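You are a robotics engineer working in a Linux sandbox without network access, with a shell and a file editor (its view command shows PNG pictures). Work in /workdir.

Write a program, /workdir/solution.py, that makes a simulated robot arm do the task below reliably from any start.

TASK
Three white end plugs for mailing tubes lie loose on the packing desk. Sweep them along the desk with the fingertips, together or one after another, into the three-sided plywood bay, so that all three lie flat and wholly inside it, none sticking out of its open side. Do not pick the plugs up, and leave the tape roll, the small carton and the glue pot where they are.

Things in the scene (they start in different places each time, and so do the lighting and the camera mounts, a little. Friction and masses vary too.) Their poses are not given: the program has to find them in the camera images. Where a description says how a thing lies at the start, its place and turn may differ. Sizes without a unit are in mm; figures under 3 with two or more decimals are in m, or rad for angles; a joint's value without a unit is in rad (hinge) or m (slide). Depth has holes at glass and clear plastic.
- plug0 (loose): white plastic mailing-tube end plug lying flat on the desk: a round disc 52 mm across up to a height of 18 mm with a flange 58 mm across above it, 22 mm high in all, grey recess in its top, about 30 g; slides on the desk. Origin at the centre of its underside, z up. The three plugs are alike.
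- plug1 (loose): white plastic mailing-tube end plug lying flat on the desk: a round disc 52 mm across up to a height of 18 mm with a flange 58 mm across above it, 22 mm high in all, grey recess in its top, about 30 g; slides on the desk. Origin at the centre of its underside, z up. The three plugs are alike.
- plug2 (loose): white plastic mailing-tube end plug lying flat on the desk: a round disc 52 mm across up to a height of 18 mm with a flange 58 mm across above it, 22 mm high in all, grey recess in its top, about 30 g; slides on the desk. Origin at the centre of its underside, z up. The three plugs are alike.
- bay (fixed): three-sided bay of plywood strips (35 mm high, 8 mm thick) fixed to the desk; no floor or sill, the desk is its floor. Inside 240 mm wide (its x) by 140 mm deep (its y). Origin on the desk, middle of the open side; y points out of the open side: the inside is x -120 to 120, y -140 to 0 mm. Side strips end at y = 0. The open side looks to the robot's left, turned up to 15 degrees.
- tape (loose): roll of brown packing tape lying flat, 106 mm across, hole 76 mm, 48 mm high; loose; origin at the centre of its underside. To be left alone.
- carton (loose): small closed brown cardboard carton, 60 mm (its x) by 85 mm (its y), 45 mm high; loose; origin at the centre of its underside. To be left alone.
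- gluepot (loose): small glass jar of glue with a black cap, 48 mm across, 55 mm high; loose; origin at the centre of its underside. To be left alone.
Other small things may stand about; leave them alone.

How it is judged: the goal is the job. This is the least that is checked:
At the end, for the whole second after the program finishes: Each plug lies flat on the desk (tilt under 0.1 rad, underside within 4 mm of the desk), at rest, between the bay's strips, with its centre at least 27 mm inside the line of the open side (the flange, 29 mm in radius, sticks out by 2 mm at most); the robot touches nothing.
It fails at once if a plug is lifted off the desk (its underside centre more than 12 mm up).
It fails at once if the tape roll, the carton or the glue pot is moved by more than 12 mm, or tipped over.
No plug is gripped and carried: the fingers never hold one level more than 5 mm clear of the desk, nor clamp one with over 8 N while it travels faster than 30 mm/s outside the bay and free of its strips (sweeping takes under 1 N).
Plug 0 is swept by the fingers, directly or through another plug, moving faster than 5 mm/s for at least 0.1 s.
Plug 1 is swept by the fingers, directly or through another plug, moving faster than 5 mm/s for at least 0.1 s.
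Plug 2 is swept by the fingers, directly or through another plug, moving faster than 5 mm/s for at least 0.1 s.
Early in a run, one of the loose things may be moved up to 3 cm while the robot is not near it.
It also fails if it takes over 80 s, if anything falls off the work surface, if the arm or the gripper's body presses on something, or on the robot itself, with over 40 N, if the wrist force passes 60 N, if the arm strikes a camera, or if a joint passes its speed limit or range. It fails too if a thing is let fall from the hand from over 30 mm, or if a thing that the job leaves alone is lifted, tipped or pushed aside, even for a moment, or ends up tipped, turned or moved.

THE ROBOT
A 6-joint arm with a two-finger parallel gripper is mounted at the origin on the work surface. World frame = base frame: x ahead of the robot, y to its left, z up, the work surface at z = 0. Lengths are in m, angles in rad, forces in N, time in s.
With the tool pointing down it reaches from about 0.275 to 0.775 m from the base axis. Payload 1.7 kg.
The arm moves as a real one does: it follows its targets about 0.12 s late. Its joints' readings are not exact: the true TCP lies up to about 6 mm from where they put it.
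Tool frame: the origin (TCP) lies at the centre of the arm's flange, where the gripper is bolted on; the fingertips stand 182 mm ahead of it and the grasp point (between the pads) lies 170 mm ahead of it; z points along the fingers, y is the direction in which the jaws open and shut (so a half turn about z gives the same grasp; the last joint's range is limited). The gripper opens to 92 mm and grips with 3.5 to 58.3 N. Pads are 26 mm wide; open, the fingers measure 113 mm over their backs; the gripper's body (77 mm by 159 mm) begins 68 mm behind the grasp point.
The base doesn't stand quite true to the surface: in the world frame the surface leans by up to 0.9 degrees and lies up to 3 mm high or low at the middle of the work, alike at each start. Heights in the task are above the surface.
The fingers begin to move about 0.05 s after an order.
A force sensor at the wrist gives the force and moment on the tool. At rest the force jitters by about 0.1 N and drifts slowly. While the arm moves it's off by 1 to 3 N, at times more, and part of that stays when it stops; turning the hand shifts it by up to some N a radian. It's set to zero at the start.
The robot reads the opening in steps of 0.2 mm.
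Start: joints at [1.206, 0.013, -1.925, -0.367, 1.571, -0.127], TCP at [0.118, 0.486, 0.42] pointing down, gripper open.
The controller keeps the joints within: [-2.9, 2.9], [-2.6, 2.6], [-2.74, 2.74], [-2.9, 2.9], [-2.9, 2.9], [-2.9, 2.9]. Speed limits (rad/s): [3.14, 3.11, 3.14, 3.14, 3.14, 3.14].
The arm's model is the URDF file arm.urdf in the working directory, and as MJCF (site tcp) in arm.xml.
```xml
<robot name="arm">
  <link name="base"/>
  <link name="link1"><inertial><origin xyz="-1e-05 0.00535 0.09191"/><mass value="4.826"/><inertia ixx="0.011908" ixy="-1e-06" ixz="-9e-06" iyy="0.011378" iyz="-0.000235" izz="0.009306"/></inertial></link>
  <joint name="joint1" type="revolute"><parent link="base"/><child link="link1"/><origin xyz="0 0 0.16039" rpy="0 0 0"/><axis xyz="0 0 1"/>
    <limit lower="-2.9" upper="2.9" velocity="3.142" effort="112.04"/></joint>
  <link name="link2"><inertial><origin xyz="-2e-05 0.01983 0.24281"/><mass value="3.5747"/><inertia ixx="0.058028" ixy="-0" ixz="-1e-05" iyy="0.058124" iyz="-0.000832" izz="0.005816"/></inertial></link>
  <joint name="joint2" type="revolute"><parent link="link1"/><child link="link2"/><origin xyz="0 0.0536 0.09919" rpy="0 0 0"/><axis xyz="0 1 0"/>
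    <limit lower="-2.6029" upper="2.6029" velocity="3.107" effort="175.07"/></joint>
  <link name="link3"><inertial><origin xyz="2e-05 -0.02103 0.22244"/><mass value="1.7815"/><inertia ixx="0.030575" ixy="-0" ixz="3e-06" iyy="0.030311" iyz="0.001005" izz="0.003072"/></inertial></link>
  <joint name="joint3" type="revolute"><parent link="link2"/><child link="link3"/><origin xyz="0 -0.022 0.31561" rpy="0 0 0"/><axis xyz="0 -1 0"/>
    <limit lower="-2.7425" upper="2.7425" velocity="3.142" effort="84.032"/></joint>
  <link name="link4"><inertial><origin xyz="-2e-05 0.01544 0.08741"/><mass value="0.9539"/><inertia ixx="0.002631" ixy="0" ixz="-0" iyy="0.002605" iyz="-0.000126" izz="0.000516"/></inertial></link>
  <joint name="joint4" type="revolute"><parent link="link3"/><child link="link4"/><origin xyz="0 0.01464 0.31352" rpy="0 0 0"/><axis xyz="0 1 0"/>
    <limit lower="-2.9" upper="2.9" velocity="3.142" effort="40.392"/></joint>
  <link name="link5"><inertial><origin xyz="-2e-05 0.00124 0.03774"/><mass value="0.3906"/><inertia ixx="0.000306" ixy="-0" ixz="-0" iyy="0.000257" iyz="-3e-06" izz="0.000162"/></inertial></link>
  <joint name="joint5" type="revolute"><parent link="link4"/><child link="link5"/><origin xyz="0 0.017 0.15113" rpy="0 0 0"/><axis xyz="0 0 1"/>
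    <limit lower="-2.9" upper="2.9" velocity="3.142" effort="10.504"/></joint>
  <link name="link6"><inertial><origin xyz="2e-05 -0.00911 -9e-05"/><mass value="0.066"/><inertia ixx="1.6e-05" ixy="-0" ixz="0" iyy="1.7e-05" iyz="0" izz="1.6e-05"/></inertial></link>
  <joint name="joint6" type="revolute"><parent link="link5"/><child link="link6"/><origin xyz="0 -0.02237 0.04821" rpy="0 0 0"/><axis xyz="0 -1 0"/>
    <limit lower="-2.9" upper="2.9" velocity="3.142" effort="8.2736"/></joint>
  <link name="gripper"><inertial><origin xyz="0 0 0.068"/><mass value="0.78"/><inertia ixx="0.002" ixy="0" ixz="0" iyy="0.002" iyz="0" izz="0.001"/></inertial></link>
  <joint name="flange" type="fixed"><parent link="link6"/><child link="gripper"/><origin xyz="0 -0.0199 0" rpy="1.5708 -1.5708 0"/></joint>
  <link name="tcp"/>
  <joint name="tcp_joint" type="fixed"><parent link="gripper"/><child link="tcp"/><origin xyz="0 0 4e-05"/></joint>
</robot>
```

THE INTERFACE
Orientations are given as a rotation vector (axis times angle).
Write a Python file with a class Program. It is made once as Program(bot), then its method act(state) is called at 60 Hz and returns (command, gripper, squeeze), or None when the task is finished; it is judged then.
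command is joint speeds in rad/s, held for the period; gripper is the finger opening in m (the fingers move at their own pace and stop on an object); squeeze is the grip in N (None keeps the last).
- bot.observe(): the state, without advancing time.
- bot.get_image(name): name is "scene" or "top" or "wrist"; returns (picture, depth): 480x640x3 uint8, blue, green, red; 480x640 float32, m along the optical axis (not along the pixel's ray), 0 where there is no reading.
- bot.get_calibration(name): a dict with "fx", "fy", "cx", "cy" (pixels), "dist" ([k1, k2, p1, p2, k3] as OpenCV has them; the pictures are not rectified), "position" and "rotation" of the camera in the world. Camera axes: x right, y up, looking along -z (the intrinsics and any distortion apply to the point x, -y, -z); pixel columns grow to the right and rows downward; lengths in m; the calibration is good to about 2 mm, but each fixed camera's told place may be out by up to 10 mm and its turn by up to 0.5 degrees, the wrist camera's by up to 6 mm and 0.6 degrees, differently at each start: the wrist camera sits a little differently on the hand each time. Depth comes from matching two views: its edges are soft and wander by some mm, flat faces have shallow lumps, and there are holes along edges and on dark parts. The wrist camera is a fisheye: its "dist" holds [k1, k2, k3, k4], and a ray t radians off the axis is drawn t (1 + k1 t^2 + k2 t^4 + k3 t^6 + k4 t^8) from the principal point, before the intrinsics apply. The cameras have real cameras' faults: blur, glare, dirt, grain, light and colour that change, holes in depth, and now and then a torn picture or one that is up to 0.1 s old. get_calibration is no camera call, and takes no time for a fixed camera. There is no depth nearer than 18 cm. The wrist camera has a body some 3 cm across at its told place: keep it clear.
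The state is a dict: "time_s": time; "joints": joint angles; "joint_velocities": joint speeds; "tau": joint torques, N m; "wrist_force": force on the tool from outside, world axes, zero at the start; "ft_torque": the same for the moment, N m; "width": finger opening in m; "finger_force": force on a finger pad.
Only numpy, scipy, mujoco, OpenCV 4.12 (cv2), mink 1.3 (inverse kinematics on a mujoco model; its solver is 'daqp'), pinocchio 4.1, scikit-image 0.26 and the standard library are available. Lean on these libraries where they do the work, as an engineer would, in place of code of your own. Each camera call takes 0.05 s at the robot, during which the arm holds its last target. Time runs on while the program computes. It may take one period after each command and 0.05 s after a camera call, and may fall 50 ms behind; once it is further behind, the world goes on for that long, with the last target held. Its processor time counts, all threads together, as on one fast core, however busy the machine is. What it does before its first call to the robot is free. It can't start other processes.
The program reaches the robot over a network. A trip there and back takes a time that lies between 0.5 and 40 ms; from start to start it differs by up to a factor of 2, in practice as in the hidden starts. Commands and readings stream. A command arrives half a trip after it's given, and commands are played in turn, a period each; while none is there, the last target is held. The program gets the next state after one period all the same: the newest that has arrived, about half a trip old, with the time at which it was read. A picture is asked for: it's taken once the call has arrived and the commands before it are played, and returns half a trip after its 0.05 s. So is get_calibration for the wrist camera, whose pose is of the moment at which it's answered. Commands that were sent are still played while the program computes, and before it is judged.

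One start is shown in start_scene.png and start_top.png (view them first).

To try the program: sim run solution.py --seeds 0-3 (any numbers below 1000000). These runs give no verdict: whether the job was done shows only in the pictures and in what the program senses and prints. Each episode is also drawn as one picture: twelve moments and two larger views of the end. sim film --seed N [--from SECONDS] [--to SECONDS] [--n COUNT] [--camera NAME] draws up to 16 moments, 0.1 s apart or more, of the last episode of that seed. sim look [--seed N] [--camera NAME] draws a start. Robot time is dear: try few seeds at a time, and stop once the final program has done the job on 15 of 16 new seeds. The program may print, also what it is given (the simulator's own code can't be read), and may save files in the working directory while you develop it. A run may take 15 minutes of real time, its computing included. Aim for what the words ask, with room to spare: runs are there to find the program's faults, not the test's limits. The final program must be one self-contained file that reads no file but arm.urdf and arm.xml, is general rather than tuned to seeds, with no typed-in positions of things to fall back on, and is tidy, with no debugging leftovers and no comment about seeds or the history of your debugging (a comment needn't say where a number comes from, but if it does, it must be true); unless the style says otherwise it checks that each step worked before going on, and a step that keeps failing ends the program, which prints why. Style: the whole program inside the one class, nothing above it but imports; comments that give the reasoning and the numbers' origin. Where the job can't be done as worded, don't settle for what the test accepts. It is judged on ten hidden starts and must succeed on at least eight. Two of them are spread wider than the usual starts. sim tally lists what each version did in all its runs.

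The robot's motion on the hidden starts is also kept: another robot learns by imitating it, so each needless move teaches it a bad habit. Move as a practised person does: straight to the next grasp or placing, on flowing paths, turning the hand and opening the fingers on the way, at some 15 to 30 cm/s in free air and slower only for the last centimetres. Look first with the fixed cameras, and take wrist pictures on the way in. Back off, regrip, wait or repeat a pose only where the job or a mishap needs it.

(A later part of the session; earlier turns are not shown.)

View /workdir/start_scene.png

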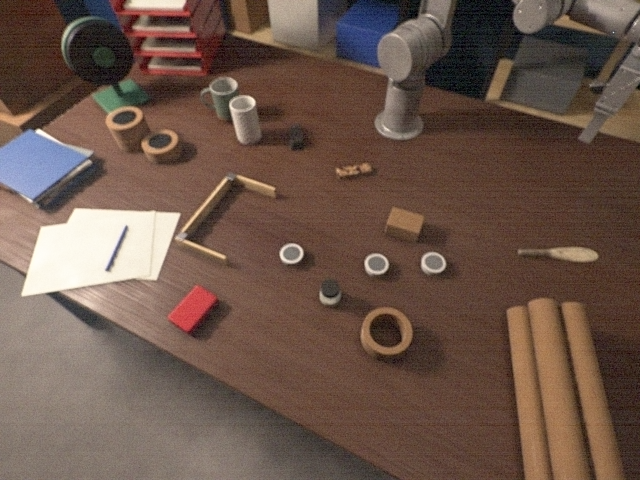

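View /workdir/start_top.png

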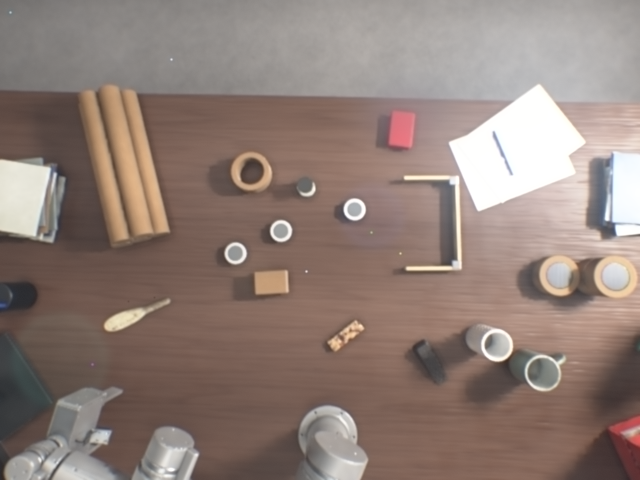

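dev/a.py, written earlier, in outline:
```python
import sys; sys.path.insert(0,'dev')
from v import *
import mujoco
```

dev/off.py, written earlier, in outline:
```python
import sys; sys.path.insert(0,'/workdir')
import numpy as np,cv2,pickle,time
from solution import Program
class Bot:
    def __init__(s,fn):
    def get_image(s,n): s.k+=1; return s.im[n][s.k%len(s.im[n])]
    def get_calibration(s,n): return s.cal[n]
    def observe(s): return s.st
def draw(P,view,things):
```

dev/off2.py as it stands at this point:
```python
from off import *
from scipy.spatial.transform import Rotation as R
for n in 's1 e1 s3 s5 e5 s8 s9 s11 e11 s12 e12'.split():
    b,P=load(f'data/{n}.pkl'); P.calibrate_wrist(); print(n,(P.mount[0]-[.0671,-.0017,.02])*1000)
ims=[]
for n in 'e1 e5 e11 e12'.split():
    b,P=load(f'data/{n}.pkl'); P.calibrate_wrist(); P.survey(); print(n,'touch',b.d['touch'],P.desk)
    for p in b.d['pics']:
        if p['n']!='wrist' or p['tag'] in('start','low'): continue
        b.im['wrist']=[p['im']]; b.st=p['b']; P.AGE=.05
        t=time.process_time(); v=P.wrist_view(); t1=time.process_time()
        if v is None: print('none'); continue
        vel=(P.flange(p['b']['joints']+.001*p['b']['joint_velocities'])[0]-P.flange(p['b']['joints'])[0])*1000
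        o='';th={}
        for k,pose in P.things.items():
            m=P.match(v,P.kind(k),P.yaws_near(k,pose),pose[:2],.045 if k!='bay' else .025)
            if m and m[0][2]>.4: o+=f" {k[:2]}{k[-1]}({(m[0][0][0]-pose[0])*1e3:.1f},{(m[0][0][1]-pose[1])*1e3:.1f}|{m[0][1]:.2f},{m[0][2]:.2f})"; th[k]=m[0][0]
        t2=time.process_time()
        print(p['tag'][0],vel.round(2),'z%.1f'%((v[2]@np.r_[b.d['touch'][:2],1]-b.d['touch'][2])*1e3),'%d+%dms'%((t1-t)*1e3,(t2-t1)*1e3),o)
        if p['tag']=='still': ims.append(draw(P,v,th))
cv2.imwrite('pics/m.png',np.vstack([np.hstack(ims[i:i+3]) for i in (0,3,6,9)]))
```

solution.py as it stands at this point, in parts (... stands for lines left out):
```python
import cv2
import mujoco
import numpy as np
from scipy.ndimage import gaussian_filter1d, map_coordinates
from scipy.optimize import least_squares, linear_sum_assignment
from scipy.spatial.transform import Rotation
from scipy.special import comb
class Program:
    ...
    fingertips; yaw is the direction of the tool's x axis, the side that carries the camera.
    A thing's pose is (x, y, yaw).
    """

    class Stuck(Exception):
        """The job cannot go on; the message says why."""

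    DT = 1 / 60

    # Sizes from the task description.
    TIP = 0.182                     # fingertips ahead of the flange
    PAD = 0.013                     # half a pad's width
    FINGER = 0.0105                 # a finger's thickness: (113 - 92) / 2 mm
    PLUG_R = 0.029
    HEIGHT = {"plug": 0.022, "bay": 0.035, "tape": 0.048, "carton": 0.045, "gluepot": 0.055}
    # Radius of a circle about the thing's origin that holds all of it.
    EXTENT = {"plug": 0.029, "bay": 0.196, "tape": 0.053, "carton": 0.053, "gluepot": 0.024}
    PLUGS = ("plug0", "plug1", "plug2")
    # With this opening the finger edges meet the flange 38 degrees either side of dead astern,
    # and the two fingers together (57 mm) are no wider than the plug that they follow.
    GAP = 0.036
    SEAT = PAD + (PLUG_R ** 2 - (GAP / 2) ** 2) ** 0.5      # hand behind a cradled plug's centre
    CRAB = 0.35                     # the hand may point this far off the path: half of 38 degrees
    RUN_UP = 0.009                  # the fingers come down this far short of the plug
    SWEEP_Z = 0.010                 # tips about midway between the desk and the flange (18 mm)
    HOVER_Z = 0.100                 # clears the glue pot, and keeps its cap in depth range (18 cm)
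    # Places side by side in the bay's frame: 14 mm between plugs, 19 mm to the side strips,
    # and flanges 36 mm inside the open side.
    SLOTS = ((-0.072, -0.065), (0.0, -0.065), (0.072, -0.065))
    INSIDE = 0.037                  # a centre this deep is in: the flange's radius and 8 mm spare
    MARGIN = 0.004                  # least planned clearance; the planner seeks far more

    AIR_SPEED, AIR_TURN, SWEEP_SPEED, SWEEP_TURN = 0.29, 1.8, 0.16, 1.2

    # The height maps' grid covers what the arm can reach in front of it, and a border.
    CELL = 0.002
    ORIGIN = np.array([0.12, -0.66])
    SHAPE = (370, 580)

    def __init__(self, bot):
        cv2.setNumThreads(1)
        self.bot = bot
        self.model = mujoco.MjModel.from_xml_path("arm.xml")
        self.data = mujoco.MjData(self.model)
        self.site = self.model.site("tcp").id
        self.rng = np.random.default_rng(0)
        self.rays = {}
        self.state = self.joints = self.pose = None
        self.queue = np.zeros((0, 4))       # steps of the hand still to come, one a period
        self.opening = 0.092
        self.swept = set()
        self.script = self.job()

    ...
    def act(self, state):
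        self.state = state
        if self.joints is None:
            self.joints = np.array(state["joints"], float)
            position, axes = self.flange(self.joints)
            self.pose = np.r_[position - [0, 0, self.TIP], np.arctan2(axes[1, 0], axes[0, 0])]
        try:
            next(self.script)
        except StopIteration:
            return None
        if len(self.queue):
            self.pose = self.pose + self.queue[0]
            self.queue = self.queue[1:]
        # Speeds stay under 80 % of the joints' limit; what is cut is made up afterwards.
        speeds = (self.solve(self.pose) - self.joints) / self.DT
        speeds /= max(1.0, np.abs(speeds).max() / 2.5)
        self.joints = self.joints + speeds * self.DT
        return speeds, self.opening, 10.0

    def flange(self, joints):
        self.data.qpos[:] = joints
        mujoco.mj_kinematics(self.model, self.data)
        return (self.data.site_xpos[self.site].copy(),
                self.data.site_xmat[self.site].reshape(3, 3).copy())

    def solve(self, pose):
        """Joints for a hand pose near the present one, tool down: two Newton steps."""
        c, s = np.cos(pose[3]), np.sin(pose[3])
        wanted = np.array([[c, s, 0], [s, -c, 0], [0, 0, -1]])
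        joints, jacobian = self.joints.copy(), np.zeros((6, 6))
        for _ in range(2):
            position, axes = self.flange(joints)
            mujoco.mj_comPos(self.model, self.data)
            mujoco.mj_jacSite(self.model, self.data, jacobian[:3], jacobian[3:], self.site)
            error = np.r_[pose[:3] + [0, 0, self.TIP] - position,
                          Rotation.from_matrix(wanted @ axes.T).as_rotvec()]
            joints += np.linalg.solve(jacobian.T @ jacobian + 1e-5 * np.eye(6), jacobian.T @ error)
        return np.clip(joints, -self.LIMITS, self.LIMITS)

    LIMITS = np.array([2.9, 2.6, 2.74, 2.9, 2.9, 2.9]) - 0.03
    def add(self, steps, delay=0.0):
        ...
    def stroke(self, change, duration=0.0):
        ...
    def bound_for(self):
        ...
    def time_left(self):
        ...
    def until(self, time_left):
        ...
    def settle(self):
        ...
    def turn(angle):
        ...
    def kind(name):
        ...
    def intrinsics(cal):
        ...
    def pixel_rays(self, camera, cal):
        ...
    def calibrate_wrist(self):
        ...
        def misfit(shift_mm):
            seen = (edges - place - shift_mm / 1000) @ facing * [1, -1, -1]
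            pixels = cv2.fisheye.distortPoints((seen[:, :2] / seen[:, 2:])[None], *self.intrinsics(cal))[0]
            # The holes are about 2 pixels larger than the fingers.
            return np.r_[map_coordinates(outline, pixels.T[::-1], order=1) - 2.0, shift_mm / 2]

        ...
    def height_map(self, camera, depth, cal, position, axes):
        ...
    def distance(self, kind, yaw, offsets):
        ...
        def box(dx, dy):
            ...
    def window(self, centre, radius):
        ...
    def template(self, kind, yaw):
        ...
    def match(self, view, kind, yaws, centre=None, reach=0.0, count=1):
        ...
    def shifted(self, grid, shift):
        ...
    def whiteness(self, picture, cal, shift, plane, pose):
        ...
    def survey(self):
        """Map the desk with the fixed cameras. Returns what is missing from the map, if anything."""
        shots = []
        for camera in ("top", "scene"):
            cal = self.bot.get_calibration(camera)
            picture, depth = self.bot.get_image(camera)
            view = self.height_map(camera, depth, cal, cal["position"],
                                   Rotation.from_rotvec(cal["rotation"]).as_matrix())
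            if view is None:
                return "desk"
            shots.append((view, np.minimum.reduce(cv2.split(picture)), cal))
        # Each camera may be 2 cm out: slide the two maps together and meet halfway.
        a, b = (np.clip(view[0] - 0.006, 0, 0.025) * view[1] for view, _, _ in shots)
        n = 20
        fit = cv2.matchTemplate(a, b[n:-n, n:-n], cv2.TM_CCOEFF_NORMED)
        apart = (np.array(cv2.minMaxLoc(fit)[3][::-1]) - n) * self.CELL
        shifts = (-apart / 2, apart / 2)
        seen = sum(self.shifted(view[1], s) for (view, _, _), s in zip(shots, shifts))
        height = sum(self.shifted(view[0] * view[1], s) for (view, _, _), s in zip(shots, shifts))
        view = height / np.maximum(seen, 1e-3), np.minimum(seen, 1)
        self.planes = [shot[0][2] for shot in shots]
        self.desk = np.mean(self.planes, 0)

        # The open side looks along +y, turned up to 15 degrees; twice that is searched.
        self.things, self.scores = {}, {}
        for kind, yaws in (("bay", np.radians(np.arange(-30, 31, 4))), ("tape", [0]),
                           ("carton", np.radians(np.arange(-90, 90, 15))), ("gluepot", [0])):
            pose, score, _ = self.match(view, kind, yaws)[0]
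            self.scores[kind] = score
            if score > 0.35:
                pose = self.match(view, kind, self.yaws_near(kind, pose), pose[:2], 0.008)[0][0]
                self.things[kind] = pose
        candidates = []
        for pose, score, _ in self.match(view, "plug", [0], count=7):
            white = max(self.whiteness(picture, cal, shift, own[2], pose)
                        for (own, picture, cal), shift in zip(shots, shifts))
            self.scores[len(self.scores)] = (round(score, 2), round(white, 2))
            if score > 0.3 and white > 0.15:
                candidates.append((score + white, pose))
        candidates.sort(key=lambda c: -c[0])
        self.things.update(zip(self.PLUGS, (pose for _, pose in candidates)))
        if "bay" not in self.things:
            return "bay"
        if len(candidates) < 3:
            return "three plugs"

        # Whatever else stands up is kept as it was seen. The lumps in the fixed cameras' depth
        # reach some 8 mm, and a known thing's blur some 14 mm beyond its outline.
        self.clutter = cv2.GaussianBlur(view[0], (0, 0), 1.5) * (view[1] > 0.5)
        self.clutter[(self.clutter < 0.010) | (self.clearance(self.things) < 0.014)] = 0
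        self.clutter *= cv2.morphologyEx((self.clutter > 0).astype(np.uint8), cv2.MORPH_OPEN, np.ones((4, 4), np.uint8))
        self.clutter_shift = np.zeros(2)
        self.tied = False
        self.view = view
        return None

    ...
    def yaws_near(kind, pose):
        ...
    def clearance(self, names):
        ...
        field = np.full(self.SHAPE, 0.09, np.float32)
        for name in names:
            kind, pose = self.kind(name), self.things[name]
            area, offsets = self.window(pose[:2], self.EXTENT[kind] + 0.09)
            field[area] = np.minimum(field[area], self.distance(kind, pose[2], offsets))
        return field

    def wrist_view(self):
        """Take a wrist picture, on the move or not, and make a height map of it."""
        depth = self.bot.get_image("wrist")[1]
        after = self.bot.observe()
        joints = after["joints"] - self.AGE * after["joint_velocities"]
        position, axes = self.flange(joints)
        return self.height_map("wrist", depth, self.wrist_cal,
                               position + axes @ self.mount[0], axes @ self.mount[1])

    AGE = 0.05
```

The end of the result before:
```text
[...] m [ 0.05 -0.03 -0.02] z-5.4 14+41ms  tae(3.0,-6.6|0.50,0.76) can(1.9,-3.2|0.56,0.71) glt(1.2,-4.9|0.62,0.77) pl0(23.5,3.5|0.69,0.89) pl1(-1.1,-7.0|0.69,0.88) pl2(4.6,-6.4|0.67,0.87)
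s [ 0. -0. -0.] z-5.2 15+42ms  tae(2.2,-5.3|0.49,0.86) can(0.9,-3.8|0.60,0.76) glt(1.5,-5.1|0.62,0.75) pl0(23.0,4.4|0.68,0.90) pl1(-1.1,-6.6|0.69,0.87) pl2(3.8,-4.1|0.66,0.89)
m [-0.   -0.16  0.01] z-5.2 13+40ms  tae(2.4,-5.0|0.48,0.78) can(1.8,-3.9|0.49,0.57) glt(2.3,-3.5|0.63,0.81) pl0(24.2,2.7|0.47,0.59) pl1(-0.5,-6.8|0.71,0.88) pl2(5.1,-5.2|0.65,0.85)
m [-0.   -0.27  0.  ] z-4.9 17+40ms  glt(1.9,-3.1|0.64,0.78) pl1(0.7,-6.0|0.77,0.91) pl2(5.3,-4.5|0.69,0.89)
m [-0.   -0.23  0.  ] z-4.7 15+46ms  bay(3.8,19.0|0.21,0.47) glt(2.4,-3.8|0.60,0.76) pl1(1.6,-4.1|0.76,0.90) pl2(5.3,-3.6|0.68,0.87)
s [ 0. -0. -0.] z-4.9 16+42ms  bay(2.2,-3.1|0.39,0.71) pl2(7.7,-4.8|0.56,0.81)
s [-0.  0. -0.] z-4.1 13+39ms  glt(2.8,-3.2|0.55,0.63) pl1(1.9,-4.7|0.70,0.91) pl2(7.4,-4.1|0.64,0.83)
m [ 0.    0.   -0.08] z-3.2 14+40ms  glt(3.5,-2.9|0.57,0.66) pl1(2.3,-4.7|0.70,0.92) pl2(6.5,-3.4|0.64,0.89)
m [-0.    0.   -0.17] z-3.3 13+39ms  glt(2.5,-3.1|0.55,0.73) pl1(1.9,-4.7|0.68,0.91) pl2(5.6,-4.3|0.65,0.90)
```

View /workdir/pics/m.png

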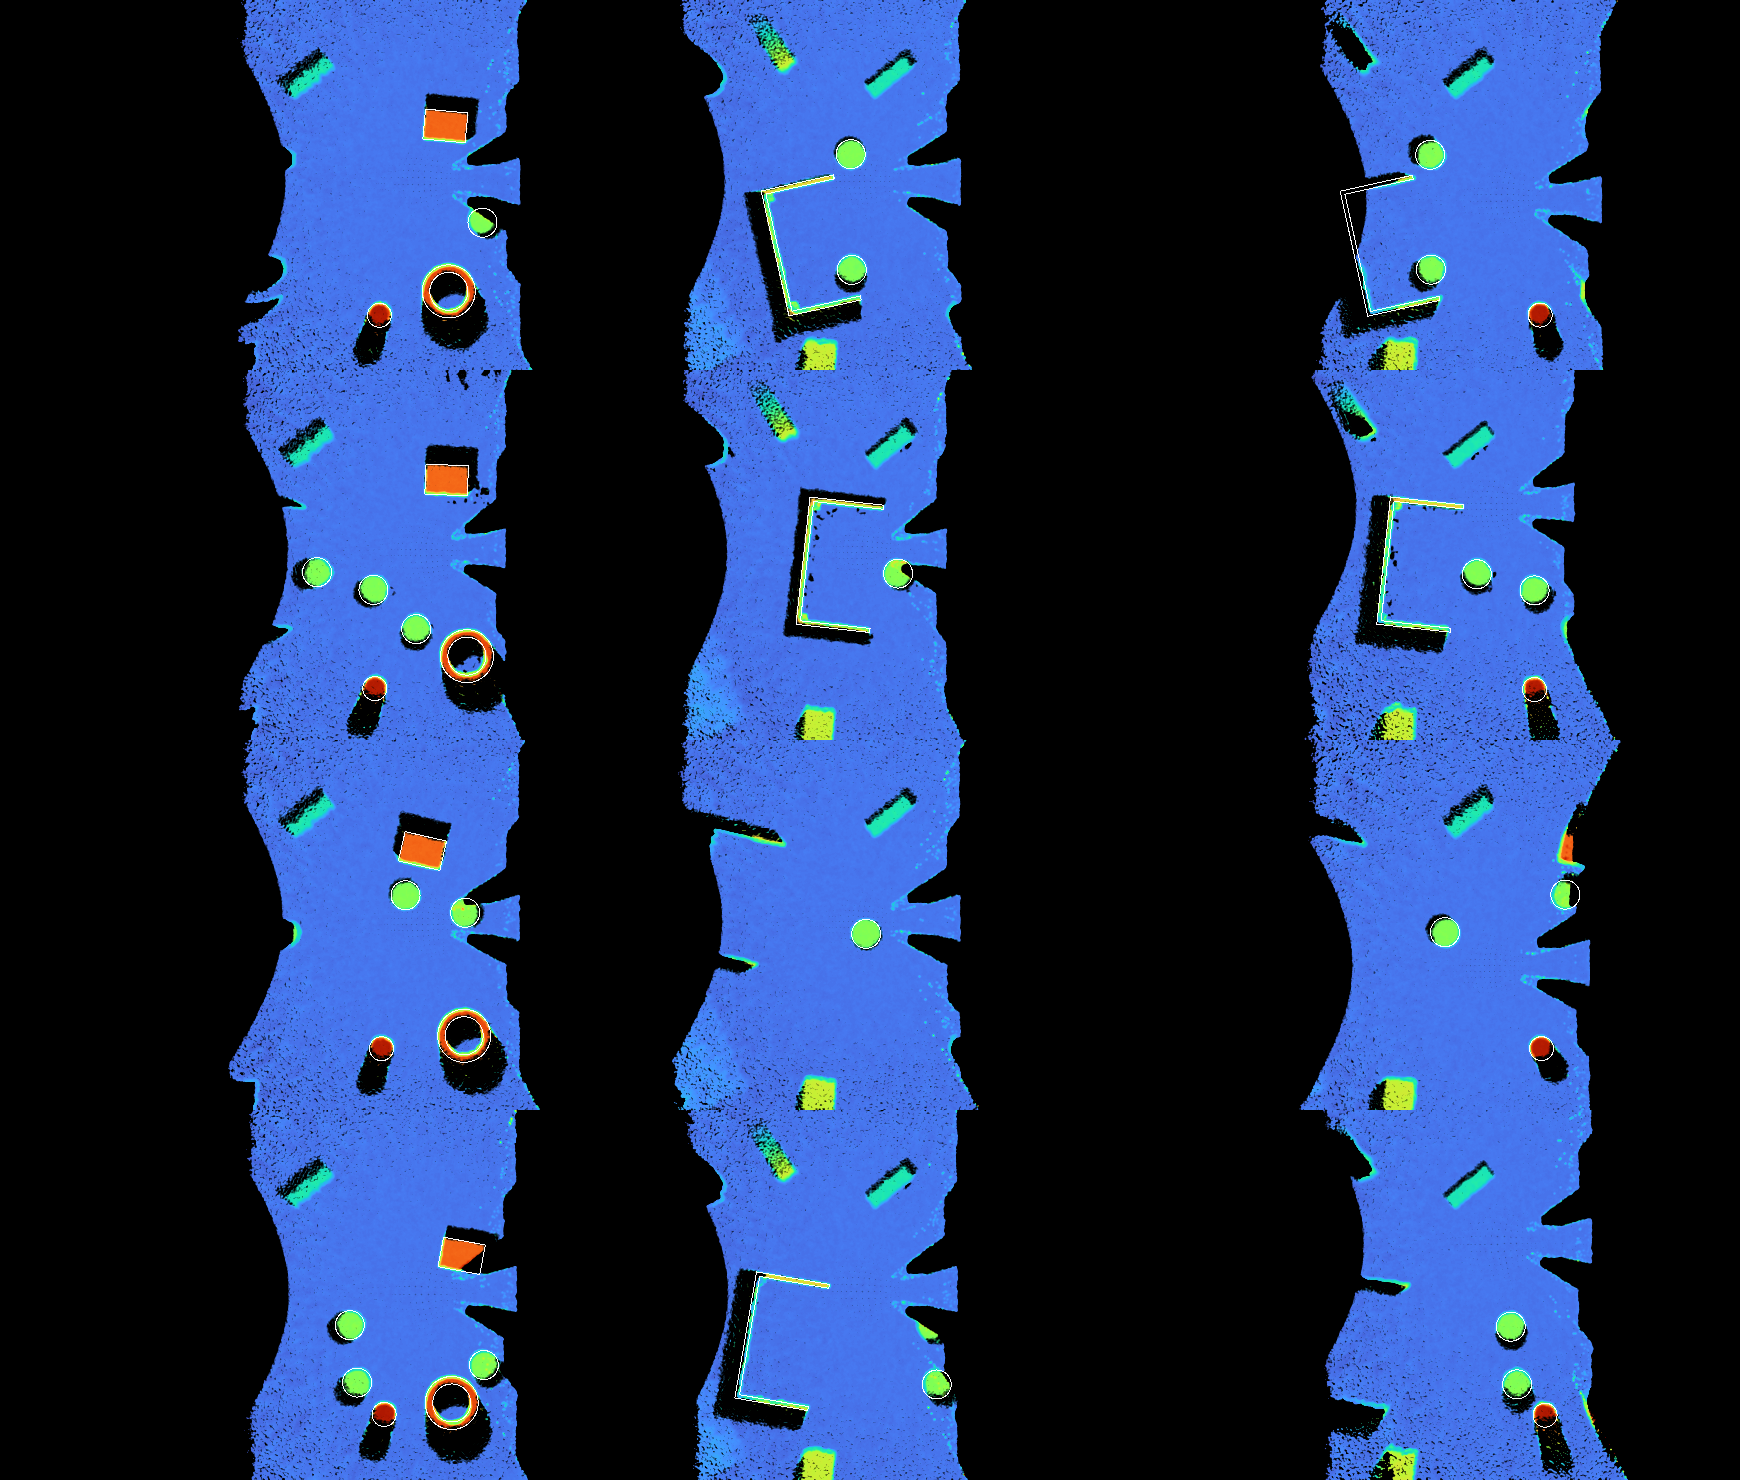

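```bash
cd /workdir; python - <<'E'
s=open('solution.py').read()
s=s[:s.index("    def wrist_view(self):")]
s+='''    def wrist_view(self):
        """Take a wrist picture, on the move or not, and make a height map of it."""
        before = self.bot.observe()
        depth = self.bot.get_image("wrist")[1]
        after = self.bot.observe()
        # The picture dates from the start of the call's 0.05 s, so the joints are wound back.
        span = max(after["time_s"] - before["time_s"], 0.05)
        joints = after["joints"] + (before["joints"] - after["joints"]) * 0.05 / span
        position, axes = self.flange(joints)
        # Depth is smeared along the outline of the hand's own hole in it.
        hand = cv2.morphologyEx((depth == 0).astype(np.uint8), cv2.MORPH_OPEN, np.ones((13, 13), np.uint8))
        depth = depth * (1 - cv2.dilate(hand, np.ones((7, 7), np.uint8)))
        return self.height_map("wrist", depth, self.wrist_cal,
                               position + axes @ self.mount[0], axes @ self.mount[1])

    def recognise(self, view, names):
        """Poses of those named things that a wrist view shows well, near their mapped places."""
        def clear(matches):
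            return [pose for pose, score, share in matches if share > 0.68 and score > 0.48 * share]

        found = {}
        plugs = [name for name in names if name in self.PLUGS]
        discs = clear(self.match(view, "plug", [0], count=5))
        # A loose thing may have been moved 3 cm, and the map may be 2 cm out.
        if plugs and discs:
            apart = np.array([[np.linalg.norm(d[:2] - self.things[p][:2]) for d in discs] for p in plugs])
            for i, j in zip(*linear_sum_assignment(np.minimum(apart, 0.05))):
                if apart[i, j] < 0.05:
                    found[plugs[i]] = discs[j]
        for name in names:
            if name not in plugs:
                old = self.things[name]
                area, _ = self.window(old[:2], self.EXTENT[name])
                if view[1][area].size and view[1][area].mean() > 0.3:
                    reach = 0.03 if name == "bay" else 0.05
                    for pose in clear(self.match(view, name, self.yaws_near(name, old), old[:2], reach)):
                        found[name] = pose
        return found

    def look(self):
        """Bring the map up to date from a wrist picture, and tie it to the hand.

        Returns the names that were seen if the picture agrees with the one before it. A stale
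        picture puts everything in the wrong place, so one that disagrees needs another.
        """
        view = self.wrist_view()
        if view is None:
            return {}
        found = self.recognise(view, list(self.things))
        # The map as a whole is out by what most things agree on; "not at all" has a vote too.
        moves = np.array([np.zeros(2)] + [pose[:2] - self.things[name][:2] for name, pose in found.items()])
        alike = np.linalg.norm(moves[:, None] - moves, axis=2) < 0.007
        party = alike[np.argmax(alike.sum(1) - np.linalg.norm(moves, axis=1))][1:]
        shift = moves[1:][party].mean(0) if party.any() else np.zeros(2)
        for name in self.things:
            self.things[name] = found.get(name, self.things[name] + [*shift, 0])
        self.clutter_shift = self.clutter_shift + shift
        # Anything unexplained in this picture is an obstacle too.
        self.strays = self.solid((view[0] > 0.012) & (view[1] > 0.8) & (self.clearance(self.things) > 0.007))

        # The wrist camera gives the desk's height below the hand. Its slope is the mean of all
        # three cameras', since each of them may be turned half a degree.
        here = np.r_[self.pose[:2], 1]
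        rise = (view[2] - self.desk) @ here
        self.desk = np.mean(self.planes + [view[2]], 0)
        self.desk[2] += (view[2] - self.desk) @ here
        agreed = self.tied and np.linalg.norm(shift) < 0.005 and abs(rise) < 0.003
        self.tied = True
        return found if agreed else {}

    @staticmethod
    def solid(mask):
        """A mask without its specks and slivers (under 8 mm)."""
        return cv2.morphologyEx(mask.astype(np.uint8), cv2.MORPH_OPEN, np.ones((4, 4), np.uint8))

    def in_bay_frame(self, xy, bay):
        return (xy[:2] - bay[:2]) @ self.turn(bay[2])

    def from_bay_frame(self, xy):
        bay = self.things["bay"]
        return bay[:2] + self.turn(bay[2]) @ xy

    def is_inside(self, xy, bay):
        x, y = self.in_bay_frame(xy, bay)
        return abs(x) < 0.12 and -0.14 < y < -self.INSIDE

    # ------------------------------------------------------------------ planning

    def obstacles(self, plug):
        """Clearance fields for sweeping one plug: at the fingers' height and at the body's."""
        def spread(mask):
            return (cv2.distanceTransform(1 - mask.astype(np.uint8), cv2.DIST_L2, 5) - 1) * self.CELL

        clutter = self.shifted(self.clutter, self.clutter_shift)
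        strays = self.strays * (self.clearance([plug]) > 0.012)
        harmless = ["bay", *(self.swept - {plug})]
        others = [name for name in self.things if name != plug and name not in harmless]
        # Brushing the bay or a plug in it spoils nothing, so they get a smaller berth.
        low = np.minimum.reduce([self.clearance(others), 1.5 * self.clearance(harmless),
                                 spread((clutter > 0.005) | (strays > 0))])
        # The gripper's body begins 80 mm above the fingertips.
        return low, np.minimum(spread(clutter > 0.07), 0.2)

    def sample(self, field, xy):
        cells = ((xy - self.ORIGIN) / self.CELL).astype(np.float32)
        return cv2.remap(field, cells[..., 1], cells[..., 0], cv2.INTER_LINEAR, borderMode=cv2.BORDER_REPLICATE)

    def curves(self, shapes, start, goal, n):
        """Paths of the plug and of the hand behind it, with the hand's heading.

        A path is a quartic Bezier curve. Its shape: first heading and handle length, the middle
        point's offset (x, y), last heading against the bay's axis and handle length, and the
        angle by which the hand at first points off the path. The first sample is the landing.
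        """
        def ahead(angle):
            return np.stack([np.cos(angle), np.sin(angle)], -1)

        inward = self.things["bay"][2] - np.pi / 2
        second = start + shapes[:, 1:2] * ahead(shapes[:, 0])
        fourth = goal - shapes[:, 5:6] * ahead(inward + shapes[:, 4])
        points = np.stack(np.broadcast_arrays(start, second, (second + fourth) / 2 + shapes[:, 2:4], fourth, goal), 1)
        u = np.r_[0, np.linspace(0, 1, n)][:, None]
        basis = [comb(d, np.arange(d + 1)) * u ** np.arange(d + 1) * (1 - u) ** np.arange(d, -1, -1) for d in (4, 3)]
        plug, tangent = basis[0] @ points, basis[1] @ np.diff(points, axis=1)
        course = np.unwrap(np.arctan2(tangent[..., 1], tangent[..., 0]), axis=1)
        heading = course + (inward + shapes[:, 4:5] - course[:, -1:]) + shapes[:, 6:7] * (1 - u.T) ** 2
        behind = self.SEAT + self.RUN_UP * (np.arange(n + 1) == 0)
        return plug, plug - behind[:, None] * ahead(heading), heading, course

    def rate(self, shapes, start, goal, fields):
        """Each path's cost (in m of path), whether it can be followed, and whether the hand
        has to be turned half round for it."""
        plug, hand, heading, course = self.curves(shapes, start, goal, 40)
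        step = np.linalg.norm(np.diff(plug, axis=1), axis=2)
        along = np.c_[np.zeros(len(step)), np.cumsum(step, 1)]
        ahead = np.stack([np.cos(heading), np.sin(heading)], -1)
        left = ahead[..., ::-1] * [-1, 1]

        # A plug that lies close to something is only asked to draw away from it.
        room = self.sample(fields[0], plug) - self.PLUG_R
        room = room + np.maximum(0.009 - room[:, :1], 0) * np.exp(-along / 0.04)
        for side in (-1, 1):
            for x in (-0.008, 0.008):       # two circles of 7 mm stand for a finger
                at = hand + x * ahead + side * (self.GAP + self.FINGER) / 2 * left
                room = np.minimum(room, self.sample(fields[0], at) - 0.007)
            # Two circles of 55 mm hold the 77 by 159 mm body.
            room = np.minimum(room, self.sample(fields[1], hand + side * 0.04 * left) - 0.055)
        tightest = room.min(1)

        # The last joint stands at the first joint's angle less the hand's yaw; the arm's plane
        # lies 63 mm beside the base axis (arm.urdf).
        radius = np.linalg.norm(hand, axis=2)
        last = np.arctan2(hand[..., 1], hand[..., 0]) - np.arcsin(0.063 / np.maximum(radius, 0.1)) - heading
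        flipped = np.abs(last).max(1) > 2.8
        bend = np.abs(np.diff(course, axis=1))
        fault = (np.maximum(self.MARGIN - tightest, 0) + np.maximum(np.abs(radius - 0.525).max(1) - 0.245, 0)
                 + 0.02 * np.maximum(np.abs(last - np.pi * flipped[:, None]).max(1) - 2.8, 0)
                 + 0.02 * np.maximum(bend.max(1) - 0.25, 0))
        cost = (along[:, -1] + 0.02 * np.abs(np.diff(heading, axis=1)).sum(1)
                + 0.0015 * (bend ** 2 / (step + 0.001)).sum(1)
                + 0.1 * shapes[:, 6] ** 2 + 0.05 * shapes[:, 4] ** 2 + 0.4 * flipped
                + 3 * (step * np.exp(-np.maximum(room[:, 1:], 0) / 0.011)).sum(1)
                + 0.8 * np.exp(-np.maximum(tightest, 0) / 0.005) + 100 * fault + 2 * (fault > 0))
        return cost, fault == 0, flipped

    def route(self, plug, slot, fields, earlier=None):
        """The best sweep of a plug to a slot, or None: a random search that narrows round the
        best shapes so far. Given an earlier plan it only adjusts that."""
        start, goal = self.things[plug][:2], self.from_bay_frame(self.SLOTS[slot])
        way = goal - start
        size, bearing = np.linalg.norm(way), np.arctan2(way[1], way[0])
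        low = [bearing - np.pi, 0.008, -0.25, -0.25, -0.6, 0.008, -self.CRAB]
        high = [bearing + np.pi, 0.06 + size / 2, 0.25, 0.25, 0.6, 0.06 + size / 2, self.CRAB]
        scatter = np.array([1.0, 0.04, 0.06, 0.06, 0.3, 0.04, 0.25])
        if earlier is None:
            best = np.array([[bearing, size / 4, 0, 0, 0, size / 4, 0]])
            scales = (1.6, 1.0, 0.6, 0.35, 0.2, 0.1, 0.05)
        else:
            best, scales = earlier["shape"][None], (0.25, 0.1, 0.04)
        for scale in scales:
            trials = best[self.rng.integers(len(best), size=250)] + scale * scatter * self.rng.normal(size=(250, 7))
            shapes = np.clip(np.vstack([best, trials]), low, high)
            cost, possible, flipped = self.rate(shapes, start, goal, fields)
            if earlier is not None:     # the hand is nearly there: keep to its heading
                cost = cost + 0.05 * np.abs((shapes - earlier["shape"])[:, [0, 6]].sum(1))
            order = np.argsort(cost)
            best = shapes[order[:8]]
            yield
        i = order[0]
        if not possible[i]:
            return None
        path, hand, heading, _ = self.curves(best[:1], start, goal, 150)
        return {"plug": plug, "slot": slot, "shape": best[0], "cost": cost[i], "path": path[0],
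                "hand": hand[0], "yaw": heading[0] + np.pi * flipped[i], "heading": heading[0]}

    def choose(self):
        """The next sweep, or None. The cheapest goes first, which clears the way for the rest;
        a slot costs more if taking it makes the other plugs cross over to theirs."""
        bay = self.things["bay"]
        places = {name: self.in_bay_frame(self.things[name], bay) for name in self.PLUGS}
        waiting = [name for name in self.PLUGS if name not in self.swept]
        free = [i for i, slot in enumerate(self.SLOTS)
                if all(np.linalg.norm(places[name] - slot) > 0.04 for name in self.swept)]
        options = []
        for plug in waiting:
            for slot in free:
                crossing = np.array([[(places[p][0] - self.SLOTS[s][0]) ** 2 / (abs(places[p][1]) + 0.08)
                                      for s in free if s != slot] for p in waiting if p != plug], ndmin=2)
                extra = crossing[linear_sum_assignment(crossing)].sum()
                options.append((np.linalg.norm(places[plug] - self.SLOTS[slot]) + extra, extra, plug, slot))
        best, best_cost, fields = None, np.inf, {}
        # If no sweep turns up, the random search gets two more goes.
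        for _ in range(3):
            for least, extra, plug, slot in sorted(options):
                if least >= best_cost:
                    break
                if plug not in fields:
                    fields[plug] = self.obstacles(plug)
                    yield
                plan = yield from self.route(plug, slot, fields[plug])
                if plan and plan["cost"] + extra < best_cost:
                    best, best_cost = plan, plan["cost"] + extra
            if best:
                break
        return best

    # ------------------------------------------------------------------ the job

    def landing(self, plan, height):
        xy = plan["hand"][0]
        return np.r_[xy, self.desk @ np.r_[xy, 1] + height, plan["yaw"][0]]

    def fly(self, goal, delay=0.0):
        """Go straight to a pose. The turn ends a little early, for the sake of the pictures."""
        change = goal - self.bound_for()
        travel = self.stroke(change * [1, 1, 1, 0])
        turning = self.stroke(change * [0, 0, 0, 1], 0.75 * len(travel) * self.DT)
        self.add(turning, delay)
        self.add(self.stroke(change * [1, 1, 1, 0], len(turning) * self.DT), delay)

    def approach(self, plan):
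        """Bring the hand, which is on its way, over the landing, looking as it comes in.
        Returns the plan as the pictures have changed it, or None if they never confirm it."""
        sunk = False
        for _ in range(6):
            if not self.tied:
                yield from self.until(0.6)
            else:
                if not sunk:        # keep sinking while the picture is taken and read
                    yield from self.until(0.3)
                    self.add(self.stroke([0, 0, self.GATE_Z - self.HOVER_Z, 0], 0.7))
                    sunk = True
                    yield from self.until(0.42)
                else:
                    yield from self.until(0.05)
            seen = self.look()
            yield
            plan = ((yield from self.route(plan["plug"], plan["slot"], self.obstacles(plan["plug"]), plan))
                    or (yield from self.choose()))
            if plan is None:
                return None
            goal = self.landing(plan, self.GATE_Z if sunk else self.HOVER_Z)
            change = goal - self.bound_for()
            if plan["plug"] in seen and np.linalg.norm(change[:2]) < 0.015 and abs(change[3]) < 0.3:
                return plan
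            self.add(self.stroke(change, 0.3 if sunk else self.time_left()))
        return None

    def sweep_steps(self, plan):
        """The sweep's steps in time: gentle at first touch, in bends and at the end."""
        hand = plan["hand"]
        poses = np.c_[hand, hand @ self.desk[:2], plan["yaw"]]
        step = np.maximum(*(np.linalg.norm(np.diff(p, axis=0), axis=1) for p in (hand, plan["path"])))
        turn, along = np.abs(np.diff(plan["yaw"])), np.cumsum(step)
        speed = np.minimum(self.SWEEP_SPEED, 0.06 + 2.5 * np.minimum(along - self.RUN_UP, along[-1] - along))
        # Sideways acceleration under 0.3 m/s^2 keeps the lagging arm within 2 mm of the curve.
        times = np.r_[0, np.cumsum(np.maximum.reduce([step / speed, turn / self.SWEEP_TURN, np.sqrt(step * turn / 0.3)]))]
        ticks = np.arange(-0.12, times[-1] + 0.14, self.DT)
        track = np.stack([np.interp(ticks, times, column) for column in poses.T], 1)
        return np.diff(gaussian_filter1d(track, 3, axis=0, mode="nearest"), axis=0)

    def sweep(self, plan):
        """Come down behind the plug, sweep it home and rise, planning the next sweep meanwhile.
        Returns that next plan, if any; the hand is then already heading for it."""
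        change = self.landing(plan, self.SWEEP_Z) - self.bound_for()
        trim = self.stroke(change * [1, 1, 0, 1])
        self.add(trim)
        # The hand is in line before the fingers come down among the things.
        self.add(self.stroke(change * [0, 0, 1, 0], 0.6), len(trim) * self.DT - 0.18)
        self.add(self.sweep_steps(plan), self.time_left() - 0.2)
        self.usual_force = np.array(self.state["wrist_force"])
        self.things[plan["plug"]] = np.r_[plan["path"][-1], 0]
        self.swept.add(plan["plug"])
        following = (yield from self.choose()) if len(self.swept) < 3 else None
        yield from self.until(0.1)

        # The fingers draw back as they start to rise, so that they cannot drag the flange up.
        back = plan["heading"][-1] + np.pi
        self.add(self.stroke([0.012 * np.cos(back), 0.012 * np.sin(back), 0, 0], 0.35), 0.03)
        lift = self.stroke([0, 0, self.HOVER_Z - self.SWEEP_Z, 0])
        self.add(lift, 0.1)
        self.usual_force = None
        # The way on begins at half height, and is above 70 mm before it has gone 5 mm.
        if following:
            self.fly(self.landing(following, self.HOVER_Z), 0.1 + len(lift) * self.DT / 2)
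        for _ in range(len(lift) + 6):
            yield
        return following

    def arrived(self):
        """Whether the wrist camera, on the way out, sees all the swept plugs inside the bay.
        Plugs and bay are read from the same picture, so its age does not matter."""
        for _ in range(3):
            view = self.wrist_view()
            found = self.recognise(view, ["bay", *self.PLUGS]) if view else {}
            if "bay" in found and all(name in found and self.is_inside(found[name], found["bay"])
                                      for name in self.swept):
                for name in self.swept:
                    self.things[name][:2] = self.from_bay_frame(self.in_bay_frame(found[name], found["bay"]))
                return True
            for _ in range(3):
                yield
        return False

    def map_desk(self):
        for _ in range(4):
            missing = self.survey()
            if missing is None:
                return
            yield
        raise self.Stuck(f"the fixed cameras cannot find the {missing}")

    def sweep_all(self):
        """Sweep until all are in. Returns what went wrong, or None."""
        plan = None
        while len(self.swept) < 3:
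            if plan is None:
                plan = yield from self.choose()
                if plan is None:
                    return "no sweep keeps clear of the other things"
                self.fly(self.landing(plan, self.HOVER_Z))
            plan = yield from self.approach(plan)
            if plan is None:
                return "the wrist camera shows no clear way to sweep the next plug"
            plan = yield from self.sweep(plan)
            if not (yield from self.arrived()):
                return "a swept plug is not seen inside the bay"
        return None

    def job(self):
        home = self.pose.copy()
        try:
            self.calibrate_wrist()
            yield from self.map_desk()
            self.opening = self.GAP
            for tries_left in (2, 1, 0):
                try:
                    trouble = yield from self.sweep_all()
                except self.Bump:
                    trouble = "the fingers met something hard"
                    self.back_out()
                if trouble is None:
                    break
                if not tries_left:
                    raise self.Stuck(trouble)
                # From where it started the arm hides nothing from the fixed cameras.
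                print(f"Looking afresh: {trouble}.")
                yield from self.until(0.2)
                self.fly(home)
                yield from self.settle()
                yield from self.map_desk()
                self.swept = {name for name in self.PLUGS if self.is_inside(self.things[name], self.things["bay"])}
            print("All three plugs are in the bay.")
        except self.Stuck as reason:
            print(f"Giving up: {reason}.")
        yield from self.settle()

    def back_out(self):
        """Drop what was planned, ease off to where the arm really is, and rise."""
        self.usual_force = None
        self.queue = np.zeros((0, 4))
        position, _ = self.flange(self.state["joints"])
        self.add(self.stroke(np.r_[position - [0, 0, self.TIP] - self.pose[:3], 0]))
        self.add(self.stroke([0, 0, self.HOVER_Z, 0]))
'''
s=s.replace('''    DT = 1 / 60
''','''    class Bump(Exception):
        """The fingers have met something hard."""

    DT = 1 / 60
    LIMITS = np.array([2.9, 2.6, 2.74, 2.9, 2.9, 2.9]) - 0.03
''').replace('''self.LIMITS)

    LIMITS = np.array([2.9, 2.6, 2.74, 2.9, 2.9, 2.9]) - 0.03
''','''self.LIMITS)
''')
s=s.replace('''            next(self.script)
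''','''            if self.bumped():
                self.script.throw(self.Bump())
            else:
                next(self.script)
''').replace('''    def flange(self''','''    def bumped(self):
        """Sweeping takes under 1 N and the sensor's offset wanders by some N, so only a quick
        rise of 12 N counts. Watched only while the fingers are down."""
        if self.usual_force is None:
            return False
        change = self.state["wrist_force"] - self.usual_force
        self.usual_force = self.usual_force + 0.03 * change
        return np.linalg.norm(change) > 12

    def flange(self''')
s=s.replace("        self.swept = set()\n","        self.usual_force = None\n        self.swept = set()\n")
s=s.replace('''    HOVER_Z = 0.100                 # clears the glue pot, and keeps its cap in depth range (18 cm)
''','''    HOVER_Z = 0.105                 # keeps even the glue pot's cap in the wrist camera's depth range
    GATE_Z = 0.078                  # the lowest before a landing is confirmed: 23 mm over the glue pot
''').replace("0.29, 1.8, 0.16, 1.2","0.29, 1.8, 0.18, 1.2")
s=s.replace('''        self.clutter[(self.clutter < 0.010) | (self.clearance(self.things) < 0.014)] = 0
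        self.clutter *= cv2.morphologyEx((self.clutter > 0).astype(np.uint8), cv2.MORPH_OPEN, np.ones((4, 4), np.uint8))
''','''        self.clutter *= self.solid((self.clutter > 0.010) & (self.clearance(self.things) > 0.014))
        self.strays = np.zeros(self.SHAPE, np.uint8)
''')
s=s.replace('''            # The holes are about 2 pixels larger than the fingers.
            return np.r_[map_coordinates(outline, pixels.T[::-1], order=1) - 2.0, shift_mm / 2]''','''            # The holes come out slightly larger than the fingers.
            return np.r_[map_coordinates(outline, pixels.T[::-1], order=1) - self.GROW, shift_mm / 2]''').replace("    DT = 1 / 60\n","    DT = 1 / 60\n    GROW = 0.5\n")
open('solution.py','w').write(s)
E
cat > dev/off3.py <<'E'
from off import *
for g in (0,.5,1):
  Program.GROW=g; o=[]
  for n in 's1 e1 s3 s5 e5 s8 s9 s11 e11 s12 e12'.split():
    b,P=load(f'data/{n}.pkl'); P.calibrate_wrist(); o.append((P.mount[0]-[.0671,-.0017,.02])*1000)
  print(g,np.round(o,1).T,np.mean(o,0),sep='\n')
E
python dev/off3.py
cat > dev/plan.py <<'E'
from off import *
def run(g):
    n=0
    while True:
        try: next(g); n+=1
        except StopIteration as e: return e.value,n
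def scene(rng,P,wide):
    U=rng.uniform; w=wide
    while True:
        T={'bay':np.array([U(.40-w,.58+w),U(-.28-w,-.09+w),U(-.26-3*w,.26+3*w)]),'tape':np.array([U(.62-w,.70+w),U(.19-w,.3+w),0]),
           'gluepot':np.array([U(.65-w,.73+w),U(.02-w,.14+w),0]),'carton':np.array([U(.28-w,.37+w),U(.1-w,.24+w),U(1,2.1)])}
        if np.linalg.norm(T['tape'][:2]-T['gluepot'][:2])>.1: break
    def gap(p,skip=None): return min(P.distance(P.kind(k),v[2],p-v[:2]) for k,v in T.items() if k!=skip)-.029
    for k in P.PLUGS:
        while True:
            p=np.array([U(.36-w,.65+w),U(-.13-w,.3+w)])
            if gap(p)>.012 and P.in_bay_frame(p,T['bay'])[1]>-.02: break
        T[k]=np.r_[p,0]
    k=P.PLUGS[rng.integers(3)]
    for i in range(20):
        a=U(0,7); p=T[k][:2]+.025*np.array([np.cos(a),np.sin(a)])
        if gap(p,k)>.003: T[k]=np.r_[p,0]; break
    return T
if __name__=='__main__':
  b,P=load('data/s1.pkl'); P.survey(); rng=np.random.default_rng(1); ims=[]; bad=[]; N=int(sys.argv[1]); tt=[]; flips=0; costs=[]
  P.clutter[300:,200:300]=0
  for t in range(N):
    P.things=scene(rng,P,float(sys.argv[2])); P.swept=set()
    im=np.full(P.SHAPE+(3,),255,np.uint8); im[P.clutter>0]=150; im[P.clearance(P.things)<0]=(60,60,60); px=lambda p:np.rint(((p-P.ORIGIN)/P.CELL)[...,::-1]).astype(np.int32)
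    mc=0;fl=0
    for k in range(3):
        t0=time.process_time(); plan,n=run(P.choose()); tt.append((time.process_time()-t0,n))
        if plan is None: break
        col=[(0,0,255),(0,160,0),(255,0,0)][k]; cv2.polylines(im,[px(plan['path'])],0,col,1)
        for i in range(0,151,25):
            for sd in(-1,1):
                c=np.array([[-.013,.018],[.013,.018],[.013,.0285],[-.013,.0285]])*[1,sd]
                cv2.polylines(im,[px(plan['hand'][i]+c@P.turn(plan['yaw'][i]).T)],1,col,1)
        fl|=plan['yaw'][0]!=plan['heading'][0]; mc=max(mc,plan['cost']-np.linalg.norm(plan['path'][0]-plan['path'][-1]))
        P.things[plan['plug']]=np.r_[plan['path'][-1],0]; P.swept.add(plan['plug'])
    flips+=fl
    if plan is None: cv2.putText(im,'FAIL',(10,40),0,1,(0,0,255),2); mc=9; bad.append(t)
    ims.append((mc,im[30:350,80:530]))
  print('fail',len(bad),'flips',flips,'time',np.mean(tt,0),np.max(tt,0))
  sel=[i for c,i in sorted(ims,key=lambda x:-x[0])[:12]]+[i for c,i in ims[:8]]
  cv2.imwrite('pics/m.png',np.vstack([np.hstack(sel[i:i+4]) for i in range(0,20,4)]))
E
OMP_NUM_THREADS=1 python dev/plan.py 150 0.03
```

View /workdir/pics/m.png

```text
0
[[ 1.5  1.2 -0.8 -5.7 -4.9  1.2 -1.5  3.3  4.  -2.4 -2.7]
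 [ 3.   2.7 -1.2 -2.8 -2.6  0.6 -3.6 -3.1 -2.8 -0.6 -0.6]
 [-0.6  1.1  0.9 -3.1 -4.1 -1.1  0.3 -2.8 -2.9  2.7  2.7]]
[-0.615  -1.0089 -0.6083]
0.5
[[ 1.1  0.9 -1.2 -6.1 -5.3  0.7 -1.9  3.1  3.7 -2.7 -3.1]
 [ 2.9  2.7 -1.2 -2.8 -2.5  0.6 -3.6 -3.  -2.7 -0.6 -0.6]
 [ 0.6  2.6  2.4 -1.4 -2.5  0.4  1.7 -1.  -1.4  4.1  4.1]]
[-0.9802 -0.9753  0.8735]
1
[[ 0.7  0.5 -1.6 -6.3 -5.7  0.3 -2.2  2.6  3.4 -3.  -3.5]
 [ 2.9  2.7 -1.2 -2.8 -2.5  0.7 -3.5 -3.  -2.7 -0.6 -0.6]
 [ 2.2  4.1  3.9 -0.1 -1.   1.9  3.1  0.4  0.2  5.6  5.5]]
[-1.3485 -0.9533  2.3417]
fail 7 flips 7 time [ 0.0501 14.7684] [ 0.2916 86.    ]
```

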